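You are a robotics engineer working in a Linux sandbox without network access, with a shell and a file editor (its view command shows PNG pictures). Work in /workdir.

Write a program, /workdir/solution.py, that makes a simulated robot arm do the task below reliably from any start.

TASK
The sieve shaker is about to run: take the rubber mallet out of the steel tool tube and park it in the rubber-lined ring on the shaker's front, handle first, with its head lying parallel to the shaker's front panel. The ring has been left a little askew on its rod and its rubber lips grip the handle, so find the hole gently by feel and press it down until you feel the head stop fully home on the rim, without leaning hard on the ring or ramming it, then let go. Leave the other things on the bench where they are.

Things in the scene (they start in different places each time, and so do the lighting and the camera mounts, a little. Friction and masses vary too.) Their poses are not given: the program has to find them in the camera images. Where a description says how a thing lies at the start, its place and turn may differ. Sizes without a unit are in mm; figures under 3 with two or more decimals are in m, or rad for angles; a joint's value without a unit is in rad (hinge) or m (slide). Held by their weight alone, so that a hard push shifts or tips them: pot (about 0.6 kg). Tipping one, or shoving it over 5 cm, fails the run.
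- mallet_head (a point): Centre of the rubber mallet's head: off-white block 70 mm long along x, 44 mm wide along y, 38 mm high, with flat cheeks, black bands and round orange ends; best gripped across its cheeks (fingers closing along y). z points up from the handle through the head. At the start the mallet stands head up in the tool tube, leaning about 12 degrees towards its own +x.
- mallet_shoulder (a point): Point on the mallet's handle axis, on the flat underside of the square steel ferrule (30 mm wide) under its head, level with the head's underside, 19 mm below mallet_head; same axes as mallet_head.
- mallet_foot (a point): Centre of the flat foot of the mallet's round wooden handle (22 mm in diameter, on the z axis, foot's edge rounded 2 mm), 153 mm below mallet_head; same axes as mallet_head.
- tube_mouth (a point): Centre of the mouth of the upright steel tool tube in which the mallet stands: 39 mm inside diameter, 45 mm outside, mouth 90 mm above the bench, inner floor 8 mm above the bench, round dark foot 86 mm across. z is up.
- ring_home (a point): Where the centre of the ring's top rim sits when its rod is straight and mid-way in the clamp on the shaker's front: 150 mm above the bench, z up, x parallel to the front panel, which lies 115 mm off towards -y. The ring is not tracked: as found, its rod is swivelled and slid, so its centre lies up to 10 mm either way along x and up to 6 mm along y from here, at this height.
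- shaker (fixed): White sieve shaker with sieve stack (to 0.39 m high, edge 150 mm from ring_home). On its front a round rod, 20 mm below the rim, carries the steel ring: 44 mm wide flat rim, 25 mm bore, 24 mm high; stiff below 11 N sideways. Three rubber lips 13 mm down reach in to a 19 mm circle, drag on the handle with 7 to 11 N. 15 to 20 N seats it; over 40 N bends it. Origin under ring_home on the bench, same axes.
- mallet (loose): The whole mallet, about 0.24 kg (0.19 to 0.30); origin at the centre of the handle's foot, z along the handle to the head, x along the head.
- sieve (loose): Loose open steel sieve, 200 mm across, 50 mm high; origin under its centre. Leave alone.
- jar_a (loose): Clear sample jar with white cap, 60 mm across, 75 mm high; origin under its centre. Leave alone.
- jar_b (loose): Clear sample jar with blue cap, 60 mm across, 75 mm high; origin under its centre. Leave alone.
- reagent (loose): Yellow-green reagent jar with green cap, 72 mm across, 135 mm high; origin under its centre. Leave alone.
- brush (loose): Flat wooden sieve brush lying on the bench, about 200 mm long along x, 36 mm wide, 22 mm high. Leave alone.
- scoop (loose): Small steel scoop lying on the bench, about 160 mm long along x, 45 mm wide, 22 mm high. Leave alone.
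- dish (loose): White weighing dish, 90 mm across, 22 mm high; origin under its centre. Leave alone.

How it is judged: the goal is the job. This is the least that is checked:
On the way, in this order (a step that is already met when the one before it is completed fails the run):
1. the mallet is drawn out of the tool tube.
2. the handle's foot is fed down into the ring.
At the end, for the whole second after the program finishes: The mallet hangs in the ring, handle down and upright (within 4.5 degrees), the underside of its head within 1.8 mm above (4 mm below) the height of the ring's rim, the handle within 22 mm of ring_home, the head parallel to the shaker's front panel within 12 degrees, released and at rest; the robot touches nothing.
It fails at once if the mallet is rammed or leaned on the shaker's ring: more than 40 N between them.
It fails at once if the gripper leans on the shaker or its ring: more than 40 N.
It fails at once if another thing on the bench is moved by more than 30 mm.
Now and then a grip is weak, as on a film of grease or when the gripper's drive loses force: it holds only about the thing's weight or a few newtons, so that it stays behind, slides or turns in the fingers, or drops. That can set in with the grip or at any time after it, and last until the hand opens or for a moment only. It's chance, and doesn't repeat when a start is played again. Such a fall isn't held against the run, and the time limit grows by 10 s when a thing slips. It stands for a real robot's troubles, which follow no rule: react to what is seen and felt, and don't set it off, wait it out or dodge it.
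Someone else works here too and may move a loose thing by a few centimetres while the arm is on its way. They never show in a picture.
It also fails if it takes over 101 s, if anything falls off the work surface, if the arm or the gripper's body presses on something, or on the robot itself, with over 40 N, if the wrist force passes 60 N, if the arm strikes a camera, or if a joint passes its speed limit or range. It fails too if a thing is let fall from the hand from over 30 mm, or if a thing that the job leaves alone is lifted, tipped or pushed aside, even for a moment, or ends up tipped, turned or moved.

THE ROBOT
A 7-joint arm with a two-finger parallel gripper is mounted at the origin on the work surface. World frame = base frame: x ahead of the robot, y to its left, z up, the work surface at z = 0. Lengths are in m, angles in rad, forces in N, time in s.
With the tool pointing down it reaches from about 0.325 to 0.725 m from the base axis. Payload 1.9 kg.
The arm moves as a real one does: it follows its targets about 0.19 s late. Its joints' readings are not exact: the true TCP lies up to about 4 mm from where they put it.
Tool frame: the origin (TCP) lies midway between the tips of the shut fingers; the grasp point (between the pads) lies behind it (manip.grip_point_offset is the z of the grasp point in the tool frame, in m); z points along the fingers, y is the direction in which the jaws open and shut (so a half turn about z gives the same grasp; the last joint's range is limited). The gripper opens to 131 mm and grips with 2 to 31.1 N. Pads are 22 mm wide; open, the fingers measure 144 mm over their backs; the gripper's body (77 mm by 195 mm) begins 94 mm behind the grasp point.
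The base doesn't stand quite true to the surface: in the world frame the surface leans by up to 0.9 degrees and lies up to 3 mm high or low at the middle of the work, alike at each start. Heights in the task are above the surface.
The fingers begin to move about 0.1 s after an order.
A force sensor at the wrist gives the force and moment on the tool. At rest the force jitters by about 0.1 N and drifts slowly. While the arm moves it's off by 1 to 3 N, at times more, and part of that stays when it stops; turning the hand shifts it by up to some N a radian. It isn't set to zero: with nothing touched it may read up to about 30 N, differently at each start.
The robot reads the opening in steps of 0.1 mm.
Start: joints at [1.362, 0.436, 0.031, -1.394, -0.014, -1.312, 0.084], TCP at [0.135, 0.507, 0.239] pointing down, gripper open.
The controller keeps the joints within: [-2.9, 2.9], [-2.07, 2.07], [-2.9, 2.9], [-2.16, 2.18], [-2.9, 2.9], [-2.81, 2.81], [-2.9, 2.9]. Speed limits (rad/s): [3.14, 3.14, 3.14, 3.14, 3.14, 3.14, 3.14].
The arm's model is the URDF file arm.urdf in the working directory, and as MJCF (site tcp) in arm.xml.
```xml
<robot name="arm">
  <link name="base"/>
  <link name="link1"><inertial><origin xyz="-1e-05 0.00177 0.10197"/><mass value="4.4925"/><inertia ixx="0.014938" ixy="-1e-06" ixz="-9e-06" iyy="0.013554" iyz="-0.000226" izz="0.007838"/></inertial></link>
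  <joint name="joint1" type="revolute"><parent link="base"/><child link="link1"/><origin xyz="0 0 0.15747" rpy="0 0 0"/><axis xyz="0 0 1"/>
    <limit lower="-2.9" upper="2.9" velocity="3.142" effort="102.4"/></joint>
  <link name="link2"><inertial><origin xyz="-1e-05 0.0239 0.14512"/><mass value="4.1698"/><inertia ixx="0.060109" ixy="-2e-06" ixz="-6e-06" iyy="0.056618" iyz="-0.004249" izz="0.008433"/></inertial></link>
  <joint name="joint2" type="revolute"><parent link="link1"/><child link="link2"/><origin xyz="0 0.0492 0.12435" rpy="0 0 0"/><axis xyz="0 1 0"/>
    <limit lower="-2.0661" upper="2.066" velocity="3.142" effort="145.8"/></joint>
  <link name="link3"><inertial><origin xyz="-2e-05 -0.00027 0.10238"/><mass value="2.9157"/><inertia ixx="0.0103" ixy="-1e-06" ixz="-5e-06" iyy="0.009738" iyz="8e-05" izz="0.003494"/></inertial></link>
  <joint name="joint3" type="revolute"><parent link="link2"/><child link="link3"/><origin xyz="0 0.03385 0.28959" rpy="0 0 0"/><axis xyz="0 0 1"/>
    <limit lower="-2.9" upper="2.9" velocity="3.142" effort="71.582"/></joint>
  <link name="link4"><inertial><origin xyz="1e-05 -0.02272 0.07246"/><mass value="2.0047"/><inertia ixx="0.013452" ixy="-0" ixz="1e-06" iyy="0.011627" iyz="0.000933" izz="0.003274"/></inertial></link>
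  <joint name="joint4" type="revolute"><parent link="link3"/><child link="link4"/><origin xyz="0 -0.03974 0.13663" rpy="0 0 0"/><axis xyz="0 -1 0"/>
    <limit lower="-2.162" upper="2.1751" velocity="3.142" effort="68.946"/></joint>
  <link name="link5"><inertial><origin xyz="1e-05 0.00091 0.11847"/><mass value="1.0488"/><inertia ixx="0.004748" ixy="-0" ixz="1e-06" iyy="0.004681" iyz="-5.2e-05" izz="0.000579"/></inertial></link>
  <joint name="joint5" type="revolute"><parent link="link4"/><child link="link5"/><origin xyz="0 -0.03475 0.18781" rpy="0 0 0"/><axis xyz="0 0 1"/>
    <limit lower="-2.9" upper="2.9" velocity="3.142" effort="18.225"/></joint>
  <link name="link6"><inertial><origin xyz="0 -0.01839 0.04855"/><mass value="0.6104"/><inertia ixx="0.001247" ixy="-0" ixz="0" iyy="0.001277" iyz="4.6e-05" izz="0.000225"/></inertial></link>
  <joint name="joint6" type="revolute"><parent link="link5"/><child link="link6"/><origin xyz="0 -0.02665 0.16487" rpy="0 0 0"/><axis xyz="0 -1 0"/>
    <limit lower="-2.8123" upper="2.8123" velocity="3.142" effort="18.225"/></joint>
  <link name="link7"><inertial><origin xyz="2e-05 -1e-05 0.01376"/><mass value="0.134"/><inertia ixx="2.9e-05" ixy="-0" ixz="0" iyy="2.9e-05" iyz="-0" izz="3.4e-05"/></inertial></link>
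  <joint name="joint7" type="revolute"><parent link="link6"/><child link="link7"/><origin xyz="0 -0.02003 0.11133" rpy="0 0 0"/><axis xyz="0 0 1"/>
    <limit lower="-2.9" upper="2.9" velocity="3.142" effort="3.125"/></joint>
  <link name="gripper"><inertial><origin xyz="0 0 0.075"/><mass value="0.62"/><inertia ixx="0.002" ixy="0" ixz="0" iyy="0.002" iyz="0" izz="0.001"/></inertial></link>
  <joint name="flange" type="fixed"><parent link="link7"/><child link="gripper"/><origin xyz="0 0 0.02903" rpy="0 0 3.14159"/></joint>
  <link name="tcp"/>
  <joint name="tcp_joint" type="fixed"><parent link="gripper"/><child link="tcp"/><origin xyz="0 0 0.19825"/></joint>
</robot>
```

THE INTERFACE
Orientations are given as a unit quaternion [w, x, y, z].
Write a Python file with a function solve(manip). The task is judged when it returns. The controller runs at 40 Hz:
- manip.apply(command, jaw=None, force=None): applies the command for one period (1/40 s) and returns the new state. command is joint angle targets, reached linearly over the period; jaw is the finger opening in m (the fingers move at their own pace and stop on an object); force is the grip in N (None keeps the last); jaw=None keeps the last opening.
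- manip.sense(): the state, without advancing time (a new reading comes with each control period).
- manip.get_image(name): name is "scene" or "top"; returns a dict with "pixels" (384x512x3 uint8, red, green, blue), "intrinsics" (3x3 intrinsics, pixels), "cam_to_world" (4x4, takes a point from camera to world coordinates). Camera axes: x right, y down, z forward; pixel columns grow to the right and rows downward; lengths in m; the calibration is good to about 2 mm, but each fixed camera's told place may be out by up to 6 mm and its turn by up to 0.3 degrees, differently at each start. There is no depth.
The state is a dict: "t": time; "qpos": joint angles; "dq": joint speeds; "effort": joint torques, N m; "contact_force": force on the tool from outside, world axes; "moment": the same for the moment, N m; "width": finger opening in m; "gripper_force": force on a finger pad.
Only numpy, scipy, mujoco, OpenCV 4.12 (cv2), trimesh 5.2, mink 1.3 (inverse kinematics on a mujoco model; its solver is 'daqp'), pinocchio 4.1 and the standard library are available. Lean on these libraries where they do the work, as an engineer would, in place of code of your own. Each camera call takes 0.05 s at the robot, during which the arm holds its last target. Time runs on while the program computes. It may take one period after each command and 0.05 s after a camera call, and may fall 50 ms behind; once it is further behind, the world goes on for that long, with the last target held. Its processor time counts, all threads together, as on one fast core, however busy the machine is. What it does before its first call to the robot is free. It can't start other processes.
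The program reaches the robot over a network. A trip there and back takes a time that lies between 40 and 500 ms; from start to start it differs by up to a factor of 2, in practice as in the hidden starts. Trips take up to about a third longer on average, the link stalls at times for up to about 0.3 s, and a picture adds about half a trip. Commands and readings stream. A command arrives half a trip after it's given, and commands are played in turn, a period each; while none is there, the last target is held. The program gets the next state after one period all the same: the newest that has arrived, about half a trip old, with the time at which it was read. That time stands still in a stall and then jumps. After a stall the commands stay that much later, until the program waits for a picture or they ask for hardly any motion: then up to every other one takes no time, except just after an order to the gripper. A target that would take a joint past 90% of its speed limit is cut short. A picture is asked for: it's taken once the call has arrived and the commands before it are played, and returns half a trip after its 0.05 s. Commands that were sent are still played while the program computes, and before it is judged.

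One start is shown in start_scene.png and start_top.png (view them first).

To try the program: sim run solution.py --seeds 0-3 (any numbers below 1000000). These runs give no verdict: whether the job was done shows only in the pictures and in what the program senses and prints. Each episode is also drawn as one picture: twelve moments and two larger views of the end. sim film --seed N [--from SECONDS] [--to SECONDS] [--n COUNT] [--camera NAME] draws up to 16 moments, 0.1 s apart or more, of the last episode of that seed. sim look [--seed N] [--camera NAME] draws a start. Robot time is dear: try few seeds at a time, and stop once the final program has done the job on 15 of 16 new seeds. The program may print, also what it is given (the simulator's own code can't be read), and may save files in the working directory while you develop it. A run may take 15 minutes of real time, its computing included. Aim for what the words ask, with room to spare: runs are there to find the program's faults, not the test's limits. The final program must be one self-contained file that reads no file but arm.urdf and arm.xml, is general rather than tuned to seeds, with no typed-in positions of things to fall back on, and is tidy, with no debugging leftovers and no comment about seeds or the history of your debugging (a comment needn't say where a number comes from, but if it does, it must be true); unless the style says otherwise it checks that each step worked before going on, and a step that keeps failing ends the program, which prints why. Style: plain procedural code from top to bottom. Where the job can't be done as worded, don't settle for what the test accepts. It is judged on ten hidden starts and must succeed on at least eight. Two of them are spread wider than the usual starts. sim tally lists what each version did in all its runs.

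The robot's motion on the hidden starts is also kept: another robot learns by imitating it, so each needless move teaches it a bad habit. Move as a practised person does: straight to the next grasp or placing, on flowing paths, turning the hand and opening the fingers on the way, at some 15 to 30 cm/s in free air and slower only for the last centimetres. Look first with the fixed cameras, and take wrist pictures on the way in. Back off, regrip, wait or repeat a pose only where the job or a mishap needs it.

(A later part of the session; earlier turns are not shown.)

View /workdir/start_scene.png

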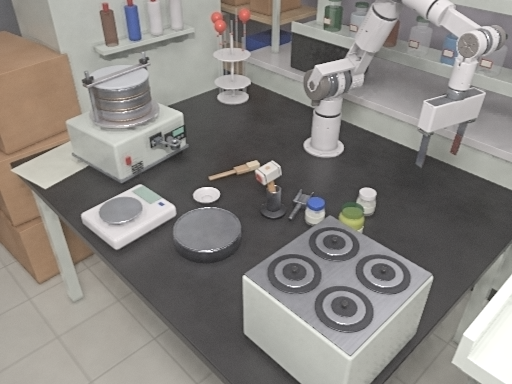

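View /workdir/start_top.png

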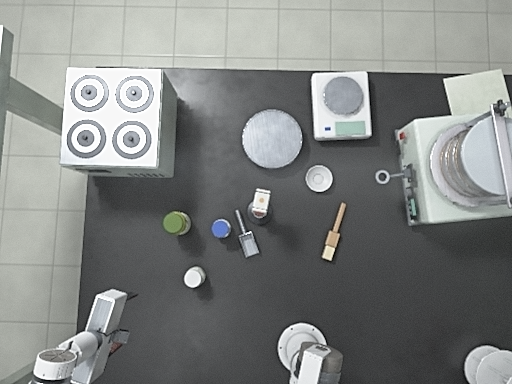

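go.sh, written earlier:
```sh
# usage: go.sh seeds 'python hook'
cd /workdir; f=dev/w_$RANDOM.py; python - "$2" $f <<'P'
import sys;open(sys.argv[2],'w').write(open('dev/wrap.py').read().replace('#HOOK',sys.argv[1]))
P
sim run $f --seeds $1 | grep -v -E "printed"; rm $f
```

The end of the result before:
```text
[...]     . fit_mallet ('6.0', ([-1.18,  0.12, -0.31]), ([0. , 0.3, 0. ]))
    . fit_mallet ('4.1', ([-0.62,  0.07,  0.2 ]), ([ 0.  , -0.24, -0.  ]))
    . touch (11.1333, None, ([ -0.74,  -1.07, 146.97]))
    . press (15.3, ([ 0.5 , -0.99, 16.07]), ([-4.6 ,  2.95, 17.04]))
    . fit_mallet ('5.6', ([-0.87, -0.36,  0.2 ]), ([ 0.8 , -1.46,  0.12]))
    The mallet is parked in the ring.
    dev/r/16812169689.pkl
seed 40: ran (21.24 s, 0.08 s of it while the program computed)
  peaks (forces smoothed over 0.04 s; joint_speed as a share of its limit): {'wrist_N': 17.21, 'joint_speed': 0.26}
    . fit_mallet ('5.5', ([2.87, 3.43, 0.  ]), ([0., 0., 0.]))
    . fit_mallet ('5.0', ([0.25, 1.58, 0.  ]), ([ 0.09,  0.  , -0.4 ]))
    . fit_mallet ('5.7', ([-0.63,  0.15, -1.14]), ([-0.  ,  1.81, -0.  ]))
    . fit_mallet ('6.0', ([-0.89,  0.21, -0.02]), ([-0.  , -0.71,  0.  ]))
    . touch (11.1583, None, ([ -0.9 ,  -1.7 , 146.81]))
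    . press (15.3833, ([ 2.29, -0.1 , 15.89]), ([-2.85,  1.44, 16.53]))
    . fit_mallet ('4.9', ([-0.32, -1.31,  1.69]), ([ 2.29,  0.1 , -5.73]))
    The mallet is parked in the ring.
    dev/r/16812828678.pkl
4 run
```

```bash
cd /workdir && cat solution.py && sim tally | tail -30
```

```text
"""Take the mallet out of its tube and park it in the ring on the sieve shaker.

Lengths are in m, angles in rad, forces in N. A pose is a pair (position, rotation matrix);
the mallet's pose is that of the centre of its head, and `held` is that pose in the tool frame.
The steps are in park_mallet, at the end.
"""
from collections import deque
from types import SimpleNamespace

import cv2
import mink
import mujoco
import numpy as np
from scipy.optimize import least_squares, minimize
from scipy.spatial.transform import Rotation

DT = 1 / 40
UP = np.array([0.0, 0.0, 1.0])

HEAD_WIDTH = 0.044
HEAD_HALF_HEIGHT = 0.019
FOOT = 0.153                # head centre to the foot of the handle
BAND = 0.117                # head centre to the orange band on the handle
LEAN = np.radians(12)
HEAD_IN_TUBE = 0.1596       # height of the head centre while the mallet leans in the tube
TUBE_PIVOT = 0.114          # head centre to where the leaning handle crosses the tube's axis
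RIM = 0.150                 # above the bench
LIPS = 0.013                # below the rim
RING_STIFFNESS = 5000       # N/m, downwards
PRESS_STIFFNESS = 2200      # N/m, ring and arm together
WEIGHT = 2.4                # of the mallet

OPENING = 0.080
WIDE_OPENING = 0.120        # for a mallet whose place is less certain after a slip
LOOSE_OPENING = 0.060       # frees the head but keeps it from tipping sideways
GRIP_FORCE = 31.0
GRIP_ABOVE = 0.002          # grasp point above the head centre, to keep the fingertips off the rim
CLEARANCE = 0.055           # hand above its place on the head when it is clear of it
HOVER = 0.020               # foot above the rim while it is lined up
AIM_BEYOND = 0.0013         # the foot lands about this much nearer the scene camera than the pictures say
TOUCH_FORCE = 2.5
TOUCH_SPEED = 0.007
SEAT_FORCE = 15.0
SEARCH_STEP = 0.0045
PEAK_SPEED = 0.35
TRIES = 5


class Failed(Exception):
    """The job cannot go on."""


class Slipped(Exception):
    """The mallet is out of the hand's hold and has to be found and gripped anew."""


class Stuck(Exception):
    """The handle does not go on into the ring as it should."""


class Sliding(Stuck):
    """The grip is too weak to push the handle on."""


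# ---------------------------------------------------------------- geometry

def turn(axis, angle):
    return Rotation.from_euler(axis, angle).as_matrix()


def unit(v):
    return v / np.linalg.norm(v, axis=-1, keepdims=True)


def heading(angle):
    return np.stack([np.cos(angle), np.sin(angle), np.zeros_like(angle)], -1)


def bench_height(point):
    """The bench leans a little in the robot's frame; triangulated with the two cameras."""
    return -0.002 + 0.013 * point[1]


def circles(radii, count):
    return np.asarray(radii)[:, None, None] * heading(np.arange(count) * 2 * np.pi / count)


def grid(xs, ys, zs):
    return np.stack(np.meshgrid(xs, ys, zs, indexing="ij"), -1).reshape(-1, 3)


def compose(a, b):
    return a[0] + a[1] @ b[0], a[1] @ b[1]


def inverse(a):
    return -a[1].T @ a[0], a[1].T


def along(mallet, distance):
    """The point on the handle's axis `distance` below the head centre."""
    return mallet[0] - distance * mallet[1][:, 2]


def level(rotation):
    """The upright rotation with the same heading."""
    return turn("z", np.arctan2(-rotation[0, 1], rotation[1, 1]))


def angle_between(a, b):
    return Rotation.from_matrix(a @ b.T).magnitude()


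# ---------------------------------------------------------------- pictures

def take_picture(manip, name, camera=None):
    """A picture split into the channels used below; `camera` replaces the told camera pose."""
    image = manip.get_image(name)
    r, g, b = cv2.split(image["pixels"].astype(np.float32))
    grey = (r + g + b) / 3
    return {"grey": grey, "log": np.log(grey + 20), "tan": r - b, "orange": r - 2 * g + b,
            "white": grey - 1.5 * abs(r - b),
            "K": image["intrinsics"], "camera": image["cam_to_world"] if camera is None else camera}


def project(view, points):
    camera = view["camera"]
    uvw = (points - camera[:3, 3]) @ (camera[:3, :3] @ view["K"].T)
    return uvw[..., :2] / uvw[..., 2:]


def unproject(view, pixels, height):
    """The points seen at the pixels that lie at a height above the bench."""
    camera = view["camera"]
    rays = np.c_[pixels, np.ones(len(pixels))] @ np.linalg.inv(view["K"]).T @ camera[:3, :3].T
    drops = rays / rays[:, 2:]
    points = camera[:3, 3] + drops * (height - camera[2, 3])
    return points + drops * bench_height(points.T)[:, None]


def sample(view, channel, points):
    """A channel's values where the world points appear."""
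    pixels = project(view, points).astype(np.float32)
    values = cv2.remap(view[channel], pixels.reshape(-1, pixels.shape[-2], 2), None,
                       cv2.INTER_CUBIC, borderMode=cv2.BORDER_REPLICATE)
    return values.reshape(pixels.shape[:-1])


def peaks(response, count):
    rows, columns = np.nonzero((response == cv2.dilate(response, np.ones((7, 7)))) & (response > 0))
    return np.c_[columns, rows][np.argsort(-response[rows, columns])[:count]]


def corrected_camera(view, ties):
    """The camera pose, near the told one, that best meets ties (point, its pixel, error in pixels)."""
    points, pixels, error = map(np.array, zip(*ties))

    def camera(x):
        pose = view["camera"].copy()
        pose[:3, 3] += 0.003 * x[:3]
        pose[:3, :3] = Rotation.from_rotvec(0.0026 * x[3:]).as_matrix() @ pose[:3, :3]
        return pose

    def residual(x):
        miss = project({**view, "camera": camera(x)}, points) - pixels
        return np.r_[(miss / error[:, None]).ravel(), x]

    return camera(least_squares(residual, np.zeros(6), method="lm").x)


def base_tie(view):
    """Ties the centre of the robot's round foot plate, as seen, to the origin."""
    origin = 0.005 * UP
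    radii = np.arange(0.058, 0.104, 0.001)
    spokes = heading(np.radians(np.arange(-40, 130, 3)))
    centre = origin
    for _ in range(2):
        grey = sample(view, "grey", centre + radii[:, None] * spokes[:, None])
        edge = centre + radii[1 + (grey[:, :-2] - grey[:, 2:]).argmax(1), None] * spokes
        fit = least_squares(lambda c: np.linalg.norm(edge[:, :2] - c[:2], axis=1) - c[2],
                            [*centre[:2], 0.08], loss="cauchy", f_scale=0.001)
        centre = np.r_[fit.x[:2], origin[2]]
    trusted = np.median(abs(fit.fun)) < 0.002 and abs(fit.x[2] - 0.08) < 0.004
    return origin, project(view, centre), 0.25 if trusted else 100.0


def centre_ring(view, guess):
    """The centre of the bright rim nearest to the guess."""
    probes = circles([0.0105, 0.0145, 0.020, 0.024], 48)

    def cost(shift):
        bore, inner, outer, outside = sample(view, "log", guess + np.r_[shift, 0] + probes)
        return -np.tanh(2 * (inner - bore)).mean() - np.tanh(2 * (outer - outside)).mean()

    fit = minimize(cost, [0, 0], method="Nelder-Mead", bounds=[(-0.007, 0.007)] * 2,
                   options={"initial_simplex": [[0, 0], [0.002, 0], [0, 0.002]], "xatol": 1e-4, "fatol": 1})
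    return guess + np.r_[fit.x, 0]


def find_ring(top):
    """The centre of the rim: a bright circle with a dark bore and dark surroundings."""
    radius = np.hypot(*np.mgrid[-12:13, -12:13]) * (top["camera"][2, 3] - RIM) / top["K"][0, 0]
    bore, rim, outside = (cv2.filter2D(top["log"], -1, mask / mask.sum()) for mask in (
        radius < 0.009, abs(radius - 0.0175) < 0.0035, abs(radius - 0.0285) < 0.0035))
    candidates = unproject(top, peaks(rim - np.maximum(bore, outside), 30), RIM)
    log = sample(top, "log", candidates[:, None, None] + circles([0.007, 0.0175, 0.028], 24))
    score = np.percentile(log[:, 1] - np.maximum(log[:, 0], log[:, 2]), 25, axis=1)
    if score.max() < 0.15:
        raise Failed("the ring is not to be seen")
    return centre_ring(top, candidates[score.argmax()])


def sharpness(view, centre, across, lengthwise, offsets, extent):
    """How sharp the edges are that run `lengthwise`, at `offsets` across from the centre."""
    points = centre + offsets[:, None, None] * across + np.linspace(-extent, extent, 40)[:, None] * lengthwise
    return (np.diff(sample(view, "log", points).mean(1)) ** 2).sum()


def find_panel_yaw(top, ring):
    """The direction of the front panel: follow the rod, then line up with the housing's edges."""
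    angles = np.radians(np.arange(0, 360, 2))
    spokes = ring - 0.016 * UP + np.arange(0.035, 0.075, 0.004)[:, None] * heading(angles)[:, None]
    rod, left, right = (sample(top, "grey", spokes + side * heading(angles + np.pi / 2)[:, None])
                        for side in (0, 0.012, -0.012))
    rod_angle = angles[np.median(rod - np.maximum(left, right), axis=1).argmax()]
    return np.pi / 2 + max(rod_angle + np.radians(np.arange(-9, 9.1, 0.5)), key=lambda a: sharpness(
        top, ring, heading(a), heading(a + np.pi / 2), np.arange(0.05, 0.16, 0.002), 0.13))


def find_mallet(top):
    """The mallet in its tube: a tan dot on a white face, with an orange end on the side it leans away from."""
    blobs = cv2.GaussianBlur(top["tan"], (0, 0), 1.2) - cv2.GaussianBlur(top["tan"], (0, 0), 3.5)
    dots = unproject(top, peaks(blobs, 120), HEAD_IN_TUBE + HEAD_HALF_HEIGHT * np.cos(LEAN))
    around = dots[:, None, None] + circles([0.002, 0.015], 16)
    tan, grey = sample(top, "tan", around), sample(top, "grey", around)
    on_white = np.clip(grey[:, 1].min(1) / np.maximum(grey[:, 0].mean(1), 1), 0, 1) ** 4
    dottiness = np.maximum(tan[:, 0].mean(1) - np.percentile(tan[:, 1], 85, axis=1), 0) * on_white
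    yaws = np.radians(np.arange(0, 360, 6))
    end = grid([-0.036], [-0.008, 0, 0.008], [-0.012, -0.019, -0.026]) @ turn("y", LEAN).T
    orange = sample(top, "orange", dots[:, None, None] + end @ turn("z", yaws[:, None]).transpose(0, 2, 1)).mean(2)
    score = dottiness * np.clip(orange.max(1), 0, 40)
    best = score.argmax()
    if score[best] < 100:
        raise Failed("the mallet is not to be seen")

    dot = dots[best]
    patch = circles(np.sqrt(np.linspace(0.01, 1, 12)) * 0.012, 24).reshape(-1, 3)
    for _ in range(3):
        tan = sample(top, "tan", dot + patch)
        dot = dot + np.average(patch, 0, np.maximum(tan - (tan.max() + np.percentile(tan, 10)) / 2, 0))

    def edges(rotation):
        x, y, _ = rotation.T
        return (sharpness(top, dot, y, x, np.arange(-0.032, 0.033, 0.001), 0.026)
                + sharpness(top, dot, x, y, np.arange(-0.042, 0.043, 0.001), 0.018))

    yaws = yaws[orange[best].argmax()] + np.radians(np.arange(-25, 26))
    rotation = max(turn("z", yaws[:, None]) @ turn("y", LEAN), key=edges)
    return dot - HEAD_HALF_HEIGHT * rotation[:, 2], rotation


# The mallet's marks: channel, contrast that counts as faint, points on the mark, points beside it.
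# Their x axis (and on the head, y too) is taken to be the one that faces the camera.
HANDLE_MARKS = [
    ("tan", 20, *(grid([0], [-y, y], np.linspace(-0.147, -0.075, 10)) for y in (0.008, 0.014))),
    ("tan", 20, *(grid([0], [-y, y], np.linspace(-0.068, -0.044, 5)) for y in (0.008, 0.014))),
    ("tan", 40, *(grid([0.010], [-0.004, 0, 0.004], [z]) for z in (0.004 - FOOT, -0.004 - FOOT))),
    ("orange", 30, grid([0.0105], [-0.005, 0, 0.005], [-0.002 - BAND, 0.002 - BAND]),
     grid([0.0105], [-0.005, 0, 0.005], [-0.009 - BAND, 0.009 - BAND])),
]
HANDLE_OUTLINE = ("grey", 30, *(grid([0], [-y, y], np.linspace(-0.147, -0.044, 24)) for y in (0.009, 0.013)))
HEAD_MARKS = [
    ("orange", 10, *(np.roll(circles([0.011, 0.019], 10), 1, -1) + [0.035, 0, 0])),
    ("tan", 8, *(circles([0.004, 0.012], 8) + HEAD_HALF_HEIGHT * UP)),
    ("white", 40, *(np.r_[grid([-0.02, 0, 0.02], [-0.022 - d, 0.022 + d], [HEAD_HALF_HEIGHT]),
                          grid([-0.035 - d], [-0.012, 0, 0.012], [HEAD_HALF_HEIGHT]),
                          grid([-0.02, 0.02], [0.022], [-HEAD_HALF_HEIGHT - d])] for d in (-0.005, 0.004))),
]


def mallet_score(view, positions, rotations, handle_only):
    """How well each of many mallet poses agrees with the picture."""
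    x, y, z = rotations.transpose(2, 0, 1)
    sight = view["camera"][:3, 3] - positions
    side = unit(np.cross(z, sight))
    handle_axes = np.stack([np.cross(side, z), side, z], 1)
    head_axes = np.stack([a * np.sign((a * sight).sum(1, keepdims=True)) for a in (x, y)] + [z], 1)

    def contrast(axes, channel, faint, on, beside):
        on, beside = (sample(view, channel, positions[:, None] + points @ axes) for points in (on, beside))
        return (on - beside) / faint

    score = sum(np.arcsinh(contrast(handle_axes, *mark).mean(1)) for mark in HANDLE_MARKS)
    if handle_only:
        return score + 2 * np.arcsinh(abs(contrast(handle_axes, *HANDLE_OUTLINE)).mean(1))
    return score + sum(np.arcsinh(contrast(head_axes, *mark).mean(1)) for mark in HEAD_MARKS)


def fit_mallet(view, guess, pivot, shift, swing, handle_only=False):
    """The best mallet pose near the guess and its score, by a cross-entropy search.

    `shift` and `swing` say how far it may be off along and about the guess's levelled axes;
    it swings about the point on its handle `pivot` below the head centre.
    """
    frame, centre = level(guess[1]), along(guess, pivot)
    spread = np.r_[shift, swing]
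    random = np.random.default_rng(0)
    trials = random.uniform(-1, 1, (2000, 6)) * spread
    for keep in (40, 30, 20, 20, 20, 20, 20):
        turns = Rotation.from_rotvec(trials[:, 3:] @ frame.T).as_matrix()
        positions = centre + (turns @ (guess[0] - centre + trials[:, :3] @ frame.T)[..., None])[..., 0]
        rotations = turns @ guess[1]
        score = mallet_score(view, positions, rotations, handle_only)
        order = np.argsort(-score)[:keep]
        elite = trials[order]
        steps = elite[random.integers(keep, size=250)] - elite[random.integers(keep, size=250)]
        trials = np.clip(np.r_[elite, elite[random.integers(keep // 3, size=250)] + 0.6 * steps], -spread, spread)
    return (positions[order[0]], rotations[order[0]]), score[order[0]]


def survey(manip):
    """Finds the mallet and the ring from above, and brings the scene camera into line with that."""
    top, scene = take_picture(manip, "top"), take_picture(manip, "scene")
    top["camera"] = corrected_camera(top, [base_tie(top)])
    ring = find_ring(top)
    mallet = find_mallet(top)

    ties = [base_tie(scene)]
    view = {**scene, "camera": corrected_camera(scene, ties)}
    seen, score = fit_mallet(view, mallet, 0, [0.015, 0.015, 0], [0, 0, 0])
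    if score < 1.5:
        raise Failed("the two cameras do not agree on the mallet")
    ties.append((mallet[0], project(view, seen[0]), 0.4))
    view["camera"] = corrected_camera(scene, ties)
    ties.append((ring, project(view, centre_ring(view, ring)), 0.3))
    return SimpleNamespace(ring=ring, panel_yaw=find_panel_yaw(top, ring), mallet=mallet,
                           camera=corrected_camera(scene, ties), least_score=min(0.6 * score, 2.2))


# ---------------------------------------------------------------- moving the arm
< truncated lines 341-444 >
... raise Failed("the mallet is no longer where it was")
    if np.linalg.norm(seen[0] - mallet[0]) > 0.010 or angle_between(seen[1], mallet[1]) > 0.25:
        print("The mallet has been moved.")
        return seen
    return mallet


def firm(arm):
    return arm.state["gripper_force"] > GRIP_FORCE / 2


def close(arm, mallet, rise):
    """Closes the fingers on the head and takes its weight; returns the mallet's pose in the tool frame."""
    glide(arm, [(0, 0.4, (arm.pose[0] + rise * UP, arm.pose[1]))], jaw=0.0)
    wait(arm, 1.2, until=lambda: firm(arm) and arm.state["width"] < HEAD_WIDTH + 0.002)
    check_hold(arm)
    return compose(inverse(hand(arm)), mallet)


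def grip(arm, mallet):
    """Comes down on the head and takes hold of it."""
    goal = grasp_pose(arm, mallet)
    above = backed_off(goal, max((goal[0] - arm.pose[0]) @ goal[1][:, 2], 0))
    span = duration(arm.pose, above)
    sidestep = np.linalg.norm(above[0] - arm.pose[0]) > 0.008 or angle_between(above[1], arm.pose[1]) > 0.15
    glide(arm, [(0, span, above), (0.7 * span if sidestep else 0, duration(above, goal) + 0.1, goal)])
    held = close(arm, mallet, rise=0.004)
    if not firm(arm):
        raise Slipped("the fingers closed with too little force")
    return held


def upright(world, mallet, foot):
    """The mallet upright with its foot at a point and its head along the panel, turned the short way."""
    half_turn = np.pi * (mallet[1][:, 0] @ heading(world.panel_yaw) < 0)
    return foot + FOOT * UP, turn("z", world.panel_yaw + half_turn)


def carry(arm, world, held):
    """Rights the mallet while drawing it out of the tube, and swings it over the ring."""
    mallet = compose(arm.pose, held)
    goal = upright(world, mallet, world.ring + HOVER * UP)
    top = goal[0] + 0.012 * UP
    drawn = tool_for((np.r_[mallet[0][:2], top[2]], mallet[1]), held)
    righted = tool_for((np.r_[world.tube[0][:2], top[2]], level(mallet[1])), held)
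    over = tool_for((top, goal[1]), held)
    span = duration(righted, over)
    glide(arm, [(0, 1.2, drawn), (0.2, 0.8, righted), (0.7, span, over), (span, 0.8, tool_for(goal, held))],
          holding=True)


def measure_hold(arm, world, held, slide):
    """Where the mallet really sits in the hand, seen right next to the ring."""
    wait(arm, 0.2)
    view = look(arm, world)
    check_hold(arm)
    expected = compose(hand(arm), held)
    seen, score = fit_mallet(view, expected, 0, [0.025, 0, slide], [0, 0.7, 0])
    if score < world.least_score:
        raise Failed("the fingers hold something, but the mallet is not to be seen in them")
    seen, _ = fit_mallet(view, seen, FOOT, [0.005, 0, 0.005], [0, 0.05, 0], handle_only=True)
    # One camera leaves the distance open. The fit settles it by keeping the head midway between the fingers.
    # Unless the mallet has slid, its height tells the distance too, so the two estimates are blended.
    sight = unit(along(seen, FOOT) - view["camera"][:3, 3])
    rise = seen[0][2] - expected[0][2]
    if abs(rise) < 0.0045:
        seen = seen[0] - sight * rise * sight[2] / (sight[2] ** 2 + 0.3 * (sight @ seen[1][:, 1]) ** 2), seen[1]
    world.mallet = seen
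    return compose(inverse(hand(arm)), seen)


def felt(arm, world, held):
    """The force on the mallet, and how deep its foot is below the rim, which gives under that force."""
    check_hold(arm)
    force = np.mean(list(arm.forces)[-3:], 0) - arm.zero
    return force, world.ring[2] - force[2] / RING_STIFFNESS - along(compose(hand(arm), held), FOOT)[2]


def places_to_try(world):
    """A honeycomb of places for the foot, likeliest first: it is least sure along the camera's line of sight."""
    away = unit((world.ring - world.camera[:3, 3]) * [1, 1, 0])
    cells = [(i + j / 2, 0.866 * j) for i in range(-3, 4) for j in range(-2, 3)]
    cells.sort(key=lambda cell: np.hypot(cell[0] - 0.2, 1.6 * cell[1]))
    return [world.ring + (AIM_BEYOND + SEARCH_STEP * a) * away + SEARCH_STEP * b * np.cross(UP, away)
            for a, b in cells[:25]]


def touch(arm, world, held, inside):
    """Lowers the foot gently. Returns the depth at which it rests on the rim, or None once it is `inside`."""
    resting = 0
    for _ in range(round(6 / DT)):
        force, depth = felt(arm, world, held)
        resting = resting + DT if force[2] > TOUCH_FORCE else 0
        if resting > 0.35:
            return depth
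        if depth > inside and not resting:
            return None
        step(arm, (arm.pose[0] - (0 if resting else TOUCH_SPEED) * DT * UP, arm.pose[1]))
    raise Failed("the arm does not get the foot down to the ring")


def feed(arm, world, held):
    """Feels for the bore with light touches, lifting the foot off the rim between them."""
    wait(arm, 0.1)
    arm.zero = np.mean(list(arm.forces)[-4:], 0)
    mallet = compose(arm.pose, held)

    def foot_at(place, height):
        return tool_for(upright(world, mallet, place + height * UP), held)

    place = world.places[0]
    span = duration(arm.pose, foot_at(place, HOVER))
    far_off = np.linalg.norm(along(mallet, FOOT) - place - HOVER * UP) > 0.012
    glide(arm, [(0, span, foot_at(place, HOVER)), (span - 0.2 if far_off else 0, 0.7, foot_at(place, 0.003))],
          holding=True)
    rim = touch(arm, world, held, inside=0.006)
    while rim is not None:
        if not -0.002 < rim < 0.0035:
            raise Stuck("the rim is not felt where the foot should meet it")
        place = world.places.pop(0)
        if not world.places:
            raise Failed("the ring's bore was not found")
        glide(arm, [(0, 0.3, foot_at(place, 0.004 - rim)), (0.2, 0.35, foot_at(world.places[0], 0.004 - rim)),
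                    (0.45, 0.25, foot_at(world.places[0], 0.002 - rim))], holding=True)
        wait(arm, 0.5, until=lambda: felt(arm, world, held)[0][2] < TOUCH_FORCE)
        rim = touch(arm, world, held, inside=rim + 0.0045)


def give_way(force):
    """One period's sideways step that eases any side load beyond what pressing itself brings."""
    free = 1.5 + 0.15 * abs(force[2])
    load = max(np.linalg.norm(force[:2]), free)
    return force * [1, 1, 0] / load * min(0.001 * (load - free), 0.004) * DT


def press(arm, world, held):
    """Pushes the handle through the lips, briskly in mid-way, until the head stops on the rim."""
    position, rotation = compose(arm.pose, held)
    full_depth = FOOT - HEAD_HALF_HEIGHT
    _, first_depth = felt(arm, world, held)
    speed, pressed, slack, drags, enough = TOUCH_SPEED, 0, 0, [], SEAT_FORCE
    for _ in range(round(15 / DT)):
        force, depth = felt(arm, world, held)
        if 0.6 * full_depth < depth < full_depth - 0.006:
            drags.append(force[2])
            enough = np.clip(np.median(drags) + 4, SEAT_FORCE, SEAT_FORCE + 3)
        pressed = pressed + DT if force[2] > enough else 0
        slack = slack + DT if force[2] < 6.5 else 0
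        if pressed > 0.08 and abs(depth - full_depth) < 0.007:
            world.mallet = position, rotation
            return
        if pressed > 0.7:
            break
        weak = slack > 0.6 or not firm(arm)
        if (weak and depth > first_depth + 0.016) or depth > full_depth + 0.007:
            raise Sliding("the fingers slide down over the head")
        wanted = (0.0012 if depth < 0.018 else 0.0006) * (enough + 4 - force[2])
        if depth > 0.015 and slack < 0.1 and not pressed:
            to_go = position[2] - world.ring[2] - HEAD_HALF_HEIGHT
            wanted = max(wanted, min(5 * to_go + 0.012, 0.08))
        speed += np.clip(wanted - speed, -0.5 * DT, 0.2 * DT)
        position = position + give_way(force) - speed * DT * UP
        step(arm, tool_for((position, rotation), held))
    raise Stuck("the handle stops short")


def ease_off(arm):
    """Takes the load off the ring."""
    load = max(arm.state["contact_force"][2] - arm.zero[2] - WEIGHT, 0)
    glide(arm, [(0, 0.3, (arm.pose[0] + load / PRESS_STIFFNESS * UP, arm.pose[1]))])
    wait(arm, 0.25)


def regrip(arm, mallet):
    """Takes a fresh hold of a mallet that stands in the ring, before it has time to tip."""
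    position, rotation = arm.pose
    goal = mallet[0] + GRIP_ABOVE * UP - arm.manip.grip_point_offset * rotation[:, 2]
    glide(arm, [(0.05, 0.25 + 4 * np.linalg.norm(goal - position), (goal, rotation))], jaw=LOOSE_OPENING)
    return close(arm, mallet, rise=0)


def straighten(arm, world, held):
    """Stands the mallet upright about the place where the ring holds it."""
    mallet = compose(arm.pose, held)
    above_lips = min((mallet[0][2] - world.ring[2] + LIPS) / mallet[1][2, 2], FOOT)
    foot = along(mallet, above_lips) - (FOOT - above_lips) * UP
    goal = tool_for(upright(world, mallet, foot), held)
    glide(arm, [(0, duration(arm.pose, goal), goal)], holding=True)


def rest_on_rim(arm, world, held):
    """Corrects the hold along the camera's line of sight so that the foot stands where it is felt, on the rim."""
    force, depth = felt(arm, world, held)
    if force[2] < TOUCH_FORCE / 2:
        return held
    sight = world.camera[:3, 3] - world.ring
    shift = sight / sight[2] * np.clip(depth - 0.001, -0.008, 0.008)
    return held[0] + hand(arm)[1].T @ shift, held[1]


def insert(arm, world, held, in_ring):
    """Gets the held mallet into the ring and home, with a fresh grip or a fresh start if it sticks."""
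    for _ in range(TRIES):
        held = measure_hold(arm, world, held, slide=0.04)
        try:
            if in_ring:
                straighten(arm, world, held)
            else:
                feed(arm, world, held)
            press(arm, world, held)
            ease_off(arm)
            return
        except Stuck as reason:
            print(f"Stuck: {reason}.")
            # Letting go drops a mallet that stands on the rim, so short of the lips only a weak grip is renewed.
            safe_depth = 0.009 if isinstance(reason, Sliding) else 2 * LIPS
        ease_off(arm)
        held = measure_hold(arm, world, held, slide=0.09)
        _, depth = felt(arm, world, held)
        off_centre = np.linalg.norm(along(world.mallet, FOOT - depth) - world.ring)
        in_ring = depth > safe_depth and off_centre < 0.015
        if in_ring:
            held = regrip(arm, world.mallet)
        else:
            held = rest_on_rim(arm, world, held)
            lift(arm, HOVER + depth, holding=True)
    raise Failed(f"the handle is still not home after {TRIES} tries")


def let_go(arm, world, opening):
    """Opens the hand and lifts it clear of the head."""
    step(arm, arm.pose, jaw=opening)
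    wait(arm, 0.2 if arm.state["width"] > HEAD_WIDTH - 0.004 else 0.5)
    height = world.mallet[0][2] + CLEARANCE - arm.pose[0][2]
    if height > 0:
        lift(arm, height)


def is_home(arm, world):
    """Whether the mallet is seen hanging on the rim."""
    home = world.ring + HEAD_HALF_HEIGHT * UP, turn("z", world.panel_yaw)
    seen, score = fit_mallet(look(arm, world), home, HEAD_HALF_HEIGHT + LIPS, [0, 0, 0.04], [0.04, 0.04, 0.1])
    return score > world.least_score and abs(seen[0][2] - home[0][2]) < 0.007


def find_again(arm, world):
    """The pose of a mallet that got away, and whether it is in the ring rather than in the tube."""
    wait(arm, 0.4)
    view = look(arm, world)
    hanging = world.ring + 0.085 * UP, turn("z", world.panel_yaw)
    in_ring = fit_mallet(view, hanging, 0.085 + LIPS, [0, 0, 0.075], [0.4, 0.4, 0.5])
    standing = world.tube[0] + TUBE_PIVOT * UP, world.tube[1]
    # A sideways lean is hard to judge from one camera, so it is believed only if it fits clearly better.
    square, askew = (fit_mallet(view, standing, TUBE_PIVOT, [0.008, 0.008, 0], [roll, LEAN, 0.6]) for roll in (0, LEAN))
    in_tube = askew if askew[1] > square[1] + 0.4 else square
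    mallet, score = max(in_ring, in_tube, key=lambda fit: fit[1])
    if score < world.least_score:
        raise Failed("the mallet is neither in the ring nor in the tube; it has probably fallen on the bench")
    return mallet, in_ring[1] > in_tube[1]


def park_mallet(manip):
    arm = load_arm(manip)
    world = survey(manip)
    world.places = places_to_try(world)
    arm.state = manip.sense()
    arm.commanded.update(arm.state["qpos"])
    arm.pose = hand(arm)
    arm.zero = arm.state["contact_force"] - WEIGHT * UP

    world.mallet, in_ring = approach(arm, world), False
    world.tube = along(world.mallet, TUBE_PIVOT), level(world.mallet[1])
    for _ in range(TRIES):
        try:
            held = grip(arm, world.mallet)
            if not in_ring:
                carry(arm, world, held)
            insert(arm, world, held, in_ring)
            let_go(arm, world, OPENING)
            if is_home(arm, world):
                return
            print("The mallet is not seen on the rim.")
        except Slipped as reason:
            print(f"Slipped: {reason}.")
            let_go(arm, world, WIDE_OPENING)
        world.mallet, in_ring = find_again(arm, world)
    raise Failed(f"the mallet is still not home after {TRIES} grips")


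def solve(manip):
    try:
        park_mallet(manip)
        print("The mallet is parked in the ring.")
    except Failed as reason:
        print(f"Stopped: {reason}.")
versions 1-10: 43 runs
version 11, dev/w_7826.py: 2 runs, on seeds 22; peak wrist force 19 N, highest fall 0 mm, largest shift of a thing to be left alone 0 mm
version 12, dev/w_11587.py: 1 runs, on seeds 25; peak wrist force 16 N, highest fall 0 mm, largest shift of a thing to be left alone 0 mm
version 13, dev/w_26184.py: 2 runs, on seeds 26-27; peak wrist force 24 N, highest fall 305 mm, largest shift of a thing to be left alone 0 mm
version 14, dev/w_25612.py: 1 runs, on seeds 25; peak wrist force 17 N, highest fall 0 mm, largest shift of a thing to be left alone 0 mm
version 15, dev/w_24221.py: 2 runs, on seeds 26,28; peak wrist force 20 N, highest fall 0 mm, largest shift of a thing to be left alone 0 mm
version 16, dev/w_13852.py: 1 runs, on seeds 29; peak wrist force 5 N, highest fall 0 mm, largest shift of a thing to be left alone 0 mm
version 17, dev/w_2806.py: 2 runs, on seeds 26,28; peak wrist force 20 N, highest fall 0 mm, largest shift of a thing to be left alone 0 mm
version 18, dev/w_7896.py: 2 runs, on seeds 29; peak wrist force 18 N, highest fall 87 mm, largest shift of a thing to be left alone 0 mm
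version 19, dev/w_28038.py: 14 runs, on seeds 6,13,25,32-37,39-40; peak wrist force 22 N, highest fall 0 mm, largest shift of a thing to be left alone 0 mm
version 20, dev/w_31730.py: 2 runs, on seeds 30; peak wrist force 20 N, highest fall 0 mm, largest shift of a thing to be left alone 0 mm
version 21, dev/w_10316.py: 1 runs, on seeds 31; peak wrist force 20 N, highest fall 1 mm, largest shift of a thing to be left alone 0 mm
version 22, dev/w_16477.py: 1 runs, on seeds 38; peak wrist force 20 N, highest fall 0 mm, largest shift of a thing to be left alone 0 mm
The program as it stands hasn't run.
```

```bash
cd /workdir && sed -n 338,448p solution.py
```

```bash
cd /workdir && sim run solution.py --seeds 100-103
```

```text


# ---------------------------------------------------------------- moving the arm

def load_arm(manip):
    """The arm's model and the inverse kinematics that go with it."""
    model = mujoco.MjModel.from_xml_path("arm.xml")
    posture = mink.PostureTask(model, 0.01 * np.array([0, 0, 1, 0, 1, 0, 0]))
    posture.set_target(np.zeros(7))
    return SimpleNamespace(
        manip=manip, commanded=mink.Configuration(model), measured=mink.Configuration(model),
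        tasks=[mink.FrameTask("tcp", "site", position_cost=1, orientation_cost=0.5), posture],
        limits=[mink.ConfigurationLimit(model), mink.VelocityLimit(model, {f"joint{i}": 1.1 for i in range(1, 8)})],
        forces=deque(maxlen=8))


def hand(arm):
    """The tool's pose as last read."""
    arm.measured.update(arm.state["qpos"])
    pose = arm.measured.get_transform_frame_to_world("tcp", "site")
    return pose.translation(), pose.rotation().as_matrix()


def step(arm, pose, jaw=None):
    """Commands a tool pose for one period."""
    arm.tasks[0].set_target(mink.SE3.from_rotation_and_translation(mink.SO3.from_matrix(pose[1]), pose[0]))
    for _ in range(2):
        velocity = mink.solve_ik(arm.commanded, arm.tasks, DT, "daqp", damping=1e-4, limits=arm.limits)
        arm.commanded.integrate_inplace(velocity, DT)
    arm.pose = pose
    arm.state = arm.manip.apply(arm.commanded.q, jaw, None if jaw is None else GRIP_FORCE)
    arm.forces.append(arm.state["contact_force"])


def wait(arm, seconds, until=lambda: False):
    for _ in range(round(seconds / DT)):
        if until():
            return
        step(arm, arm.pose)


def check_hold(arm):
    if abs(arm.state["width"] - HEAD_WIDTH) > 0.004:
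        raise Slipped(f"the fingers are {arm.state['width'] * 1000:.0f} mm apart, not on the head's cheeks")


def duration(a, b):
    """The time for a smooth move between two poses."""
    return max(0.6, 1.875 * np.linalg.norm(a[0] - b[0]) / PEAK_SPEED, 1.3 * angle_between(a[1], b[1]))


def glide(arm, legs, jaw=None, holding=False):
    """Plays overlapping minimum-jerk legs (start, duration, tool pose) as one flowing move."""
    poses = [arm.pose] + [pose for _, _, pose in legs]
    for t in DT * np.arange(1, np.ceil(max(start + span for start, span, _ in legs) / DT) + 1):
        position, rotation = poses[0]
        for (start, span, _), a, b in zip(legs, poses, poses[1:]):
            u = np.clip((t - start) / span, 0, 1)
            share = u ** 3 * (10 - 15 * u + 6 * u * u)
            position = position + share * (b[0] - a[0])
            rotation = (Rotation.from_matrix(b[1] @ a[1].T) ** share).as_matrix() @ rotation
        step(arm, (position, rotation), jaw)
        jaw = None
        if holding:
            check_hold(arm)


def look(arm, world):
    view = take_picture(arm.manip, "scene", world.camera)
    arm.state = arm.manip.sense()
    return view


# ---------------------------------------------------------------- the job

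def grasp_pose(arm, mallet):
    """The tool across the head's cheeks, pointing down, and a little outwards where the reach is long."""
    outwards = mallet[0] * [1, 1, 0]
    down = unit(outwards) * max(np.linalg.norm(outwards) - 0.63, 0) * 3 - UP
    swing = np.arctan2(outwards[1], outwards[0]) - np.arctan2(arm.pose[0][1], arm.pose[0][0])
    y = mallet[1][:, 1] * np.sign(mallet[1][:, 1] @ turn("z", swing) @ arm.pose[1][:, 1])
    z = unit(down - y * (y @ down))
    return mallet[0] + GRIP_ABOVE * UP - arm.manip.grip_point_offset * z, np.c_[np.cross(y, z), y, z]


def backed_off(pose, distance):
    return pose[0] - distance * pose[1][:, 2], pose[1]


def lift(arm, height, holding=False):
    goal = arm.pose[0] + height * UP, arm.pose[1]
    glide(arm, [(0, duration(arm.pose, goal), goal)], holding=holding)


def tool_for(mallet, held):
    return compose(mallet, inverse(held))


def approach(arm, world):
    """Brings the open hand over the mallet and looks again, in case it has been moved meanwhile."""
    mallet = world.mallet
    above = backed_off(grasp_pose(arm, mallet), CLEARANCE)
    span = duration(arm.pose, above)
    glide(arm, [(0, span, backed_off(above, 0.025)), (span - 0.8, 0.9, above)], jaw=OPENING)
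    seen, score = fit_mallet(look(arm, world), mallet, TUBE_PIVOT, [0.06, 0.06, 0], [0, 0, 0.5])
    if score < world.least_score:
        raise Failed("the mallet is no longer where it was")
    if np.linalg.norm(seen[0] - mallet[0]) > 0.010 or angle_between(seen[1], mallet[1]) > 0.25:
        print("The mallet has been moved.")
        return seen
    return mallet
```

```text
seed 100: ran (18.01 s)
  peaks (forces smoothed over 0.04 s; joint_speed as a share of its limit): {'wrist_N': 16.24, 'joint_speed': 0.22}
  printed:
    The mallet is parked in the ring.
seed 101: ran (20.9 s, 0.14 s of it while the program computed)
  peaks (forces smoothed over 0.04 s; joint_speed as a share of its limit): {'wrist_N': 16.91, 'joint_speed': 0.29}
  printed:
    The mallet is parked in the ring.
seed 102: ran (27.34 s, 0.27 s of it while the program computed)
  peaks (forces smoothed over 0.04 s; joint_speed as a share of its limit): {'wrist_N': 17.25, 'joint_speed': 0.23}
  printed:
    Stuck: the fingers slide down over the head.
    Stuck: the fingers slide down over the head.
    The mallet is parked in the ring.
seed 103: ran (19.45 s, 0.05 s of it while the program computed)
  peaks (forces smoothed over 0.04 s; joint_speed as a share of its limit): {'wrist_N': 18.96, 'joint_speed': 0.26}
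  printed:
    The mallet is parked in the ring.
seed 100 drawn, picture: /workdir/pics/film_78_100.png
seed 101 drawn, picture: /workdir/pics/film_78_101.png
seed 102 drawn, picture: /workdir/pics/film_78_102.png
seed 103 drawn, picture: /workdir/pics/film_78_103.png
4 run
```

View /workdir/pics/film_78_102.png

View /workdir/pics/film_78_100.png

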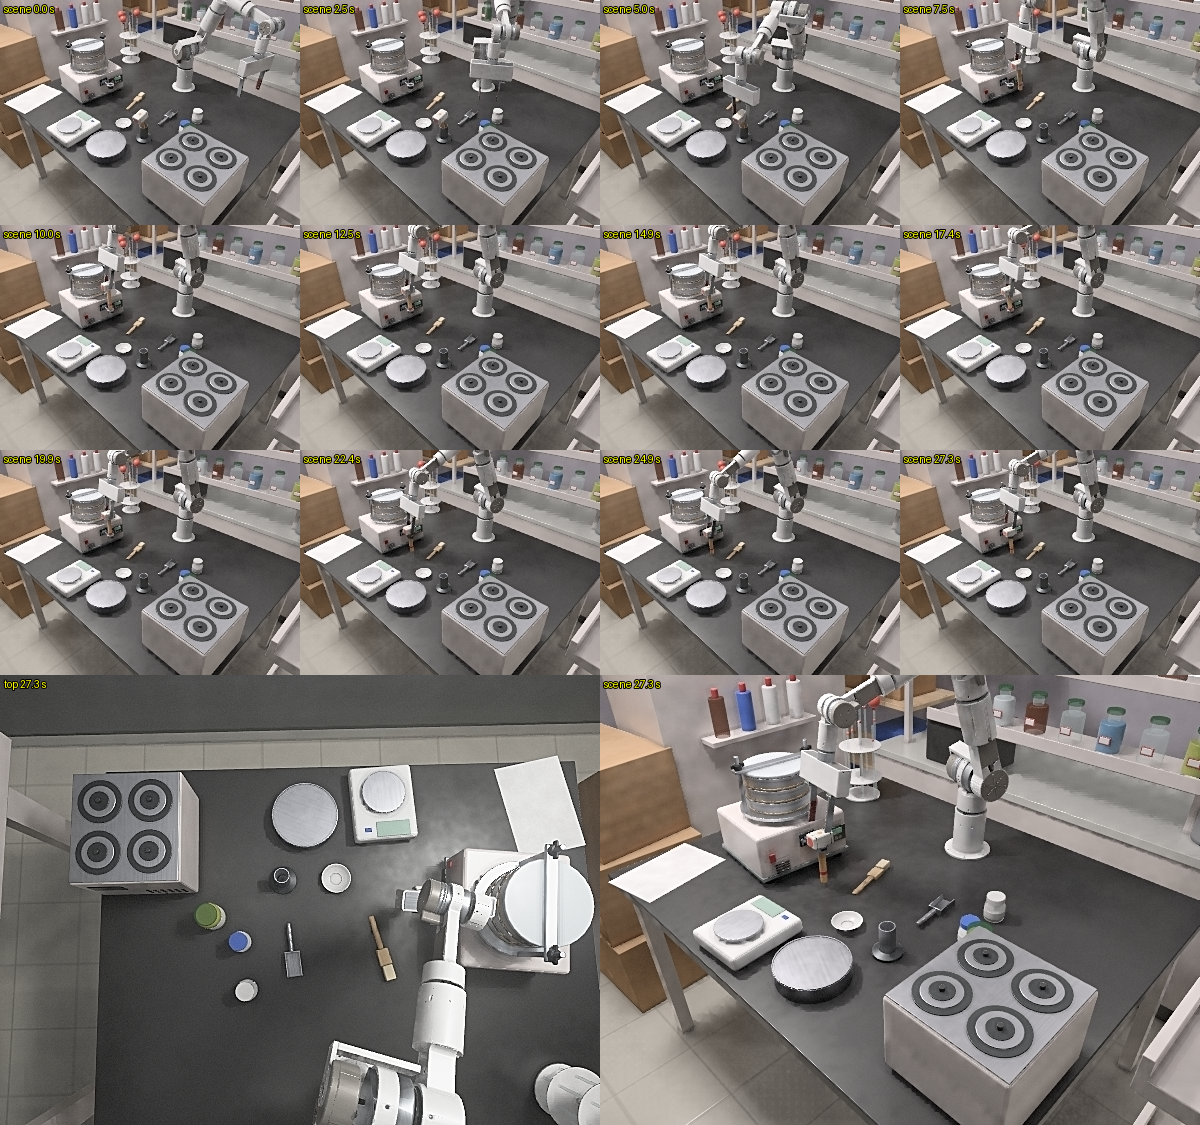

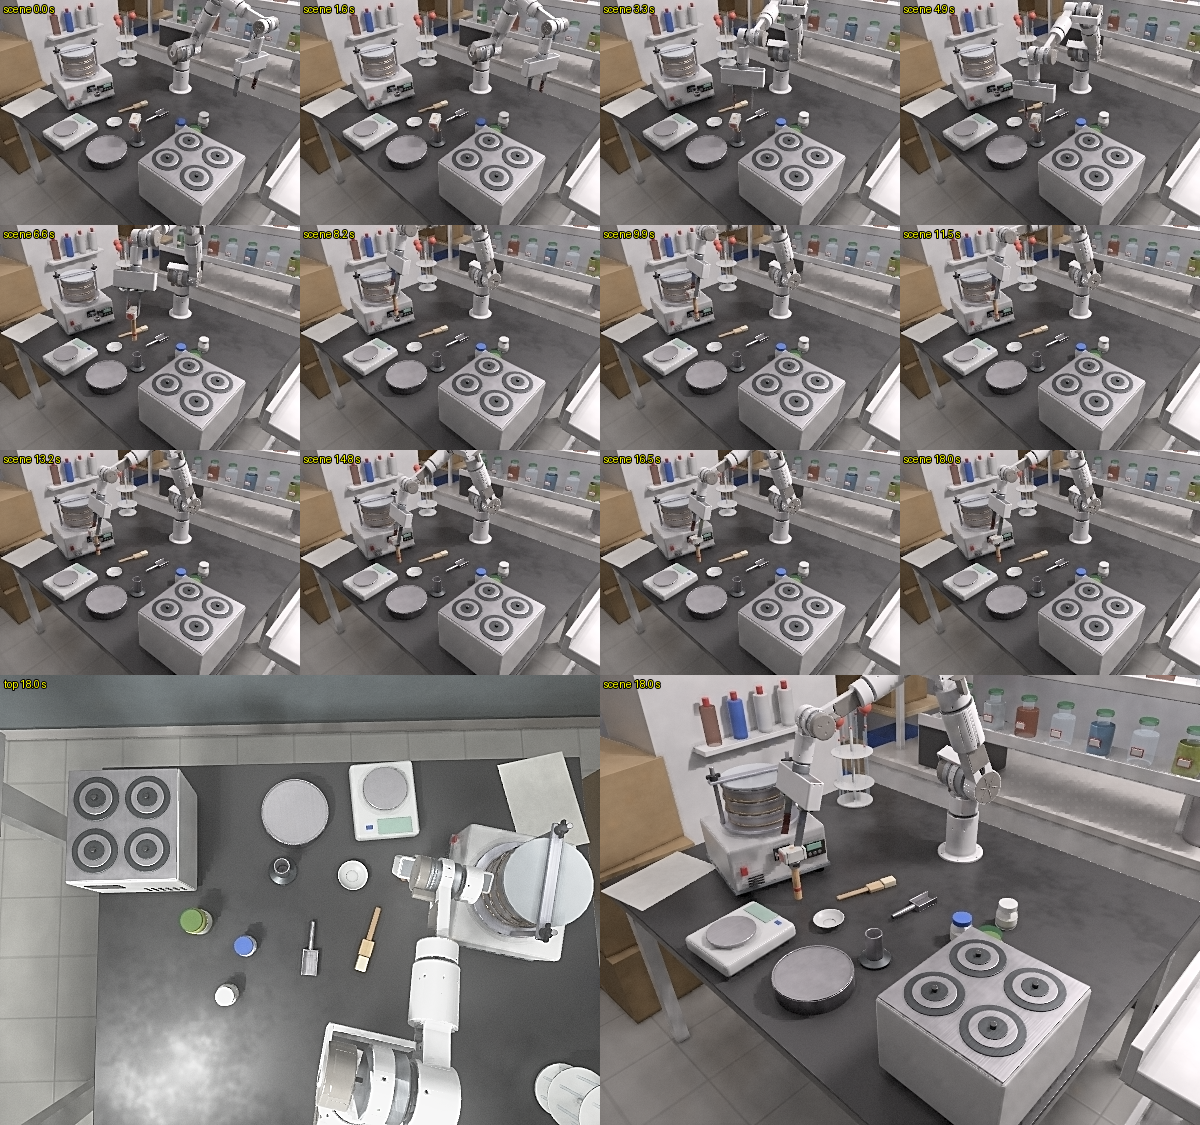

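```bash
cd /workdir && sim film --seed 102 --from 10.5 --to 21 --n 16 --camera scene; cat dev/go.sh; ls dev/r | tail -5
```

```text
picture: /workdir/pics/part_2_102.png
# usage: go.sh seeds 'python hook'
cd /workdir; f=dev/w_$RANDOM.py; python - "$2" $f <<'P'
import sys;open(sys.argv[2],'w').write(open('dev/wrap.py').read().replace('#HOOK',sys.argv[1]))
P
sim run $f --seeds $1 | grep -v -E "printed|drawn" | sed "s,array,,g"; rm $f
16668840878.pkl
16811395336.pkl
16812169689.pkl
16812828678.pkl
16821471648.pkl
```

```bash
cd /workdir && python -c "
import cv2,numpy as np
im=cv2.imread('pics/part_2_102.png');print(im.shape)
h,w=im.shape[0]//4,im.shape[1]//4
t=[cv2.resize(im[r*h:(r+1)*h,c*w:(c+1)*w][int(.05*h):int(.5*h),int(.27*w):int(.47*w)],None,fx=3,fy=3,interpolation=cv2.INTER_CUBIC) for r in range(4) for c in range(4)]
cv2.imwrite('dev/o2.png',np.vstack([np.hstack(t[:8]),np.hstack(t[8:])]))"
```

View /workdir/dev/o2.png

```text
(900, 1200, 3)
```

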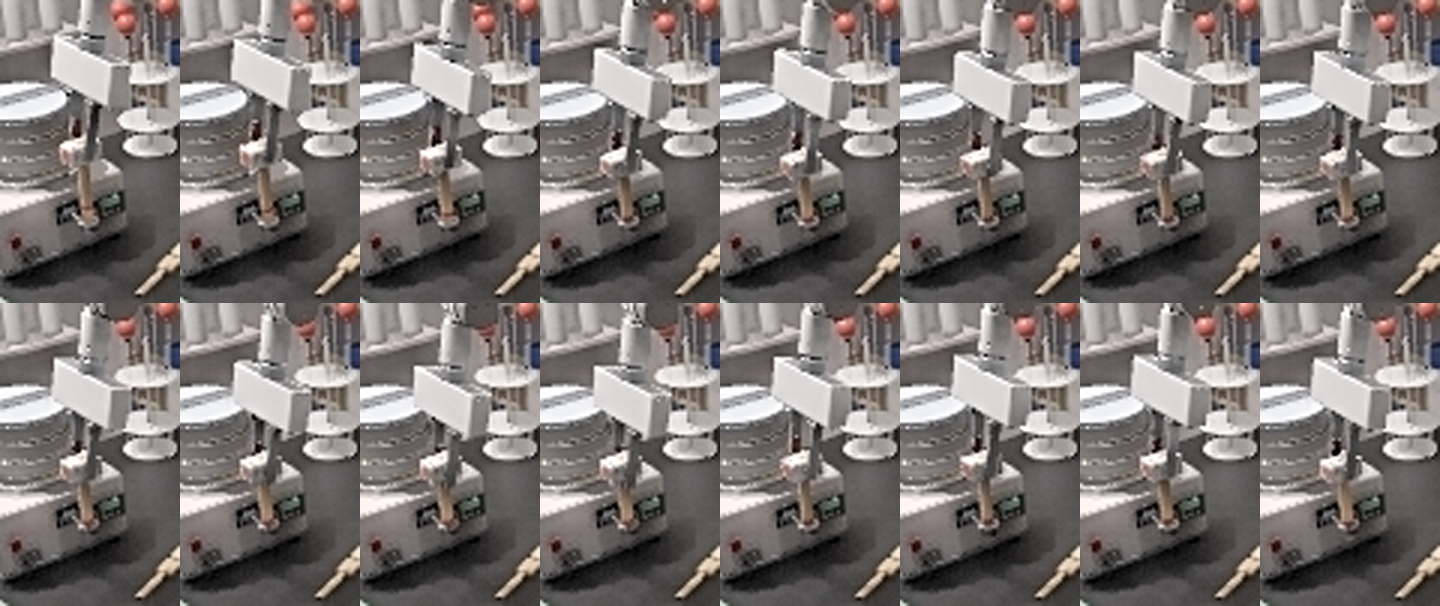

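```bash
cd /workdir && bash dev/go.sh 102 "" ; ls -t dev/r | head -1; cat dev/v.py
```

```text
seed 102: ran (23.68 s, 0.18 s of it while the program computed)
  peaks (forces smoothed over 0.04 s; joint_speed as a share of its limit): {'wrist_N': 17.51, 'joint_speed': 0.23}
    . fit_mallet ('5.6', ([-1.74,  1.36,  0.  ]), ([0., 0., 0.]))
    . fit_mallet ('5.3', ([-0.82,  0.03, -0.  ]), ([-0.04, -0.  ,  0.2 ]))
    . fit_mallet ('5.8', ([-2.05,  0.21, -3.  ]), ([0.  , 0.62, 0.  ]))
    . fit_mallet ('3.5', ([-0.74,  0.08,  0.86]), ([ 0.  , -1.55, -0.  ]))
    . touch (11.0667, None, ([ -0.71,  -1.03, 146.82]))
    Stuck: the fingers slide down over the head.
    . fit_mallet ('4.9', ([-0.31,  0.03, -2.27]), ([0.  , 0.37, 0.  ]))
    . fit_mallet ('3.1', ([ 1.94, -0.2 ,  3.11]), ([-0.  ,  0.67,  0.  ]))
    . fit_mallet ('4.8', ([-2.94,  0.31, -0.98]), ([ 0.  , -0.62, -0.  ]))
    . fit_mallet ('3.2', ([-0.14,  0.01,  5.02]), ([ 0.  , -0.87, -0.  ]))
    . press (18.3833, ([-2.17, -3.66, 16.33]), ([-6.35,  2.31, 16.36]))
    . fit_mallet ('5.7', ([-0.71, -0.59, -2.14]), ([ 1.22, -1.28,  3.48]))
    The mallet is parked in the ring.
    dev/r/17010113267.pkl
1 run
17010113267.pkl
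from pl import *
log,ims=pickle.load(open('/workdir/'+sys.argv[1],'rb'))
a,b=(float(x) for x in sys.argv[2:4]) if len(sys.argv)>2 else (0,999)
F0=log[0][2]['contact_force'];M0=log[0][2]['moment']
last=None
for l in log:
    if l[0]!=last: print(l[0],l[2]['t'],end='; ');last=l[0]
log=[l for l in log if a<=l[2]['t']<=b]
if a>0:F0=log[0][2]['contact_force'];M0=log[0][2]['moment']
t=np.array([l[2]['t'] for l in log]);P=np.array([fk(l[1])[0] for l in log]);Q=np.array([fk(l[2]['qpos'])[0] for l in log]);F=np.array([l[2]['contact_force'] for l in log]);M=np.array([l[2]['moment'] for l in log])
plot(t,[('F',F-F0),('M',M-M0),('xy',np.c_[P[:,:2],Q[:,:2]]*1e3-np.tile(P[0,:2]*1e3,2)),('z',np.c_[P[:,2],Q[:,2]]),('v',np.linalg.norm(np.gradient(P,axis=0),axis=1)*40),('w,gf',[(l[2]['width']*300,l[2]['gripper_force']) for l in log])],'/workdir/dev/o.png')
```

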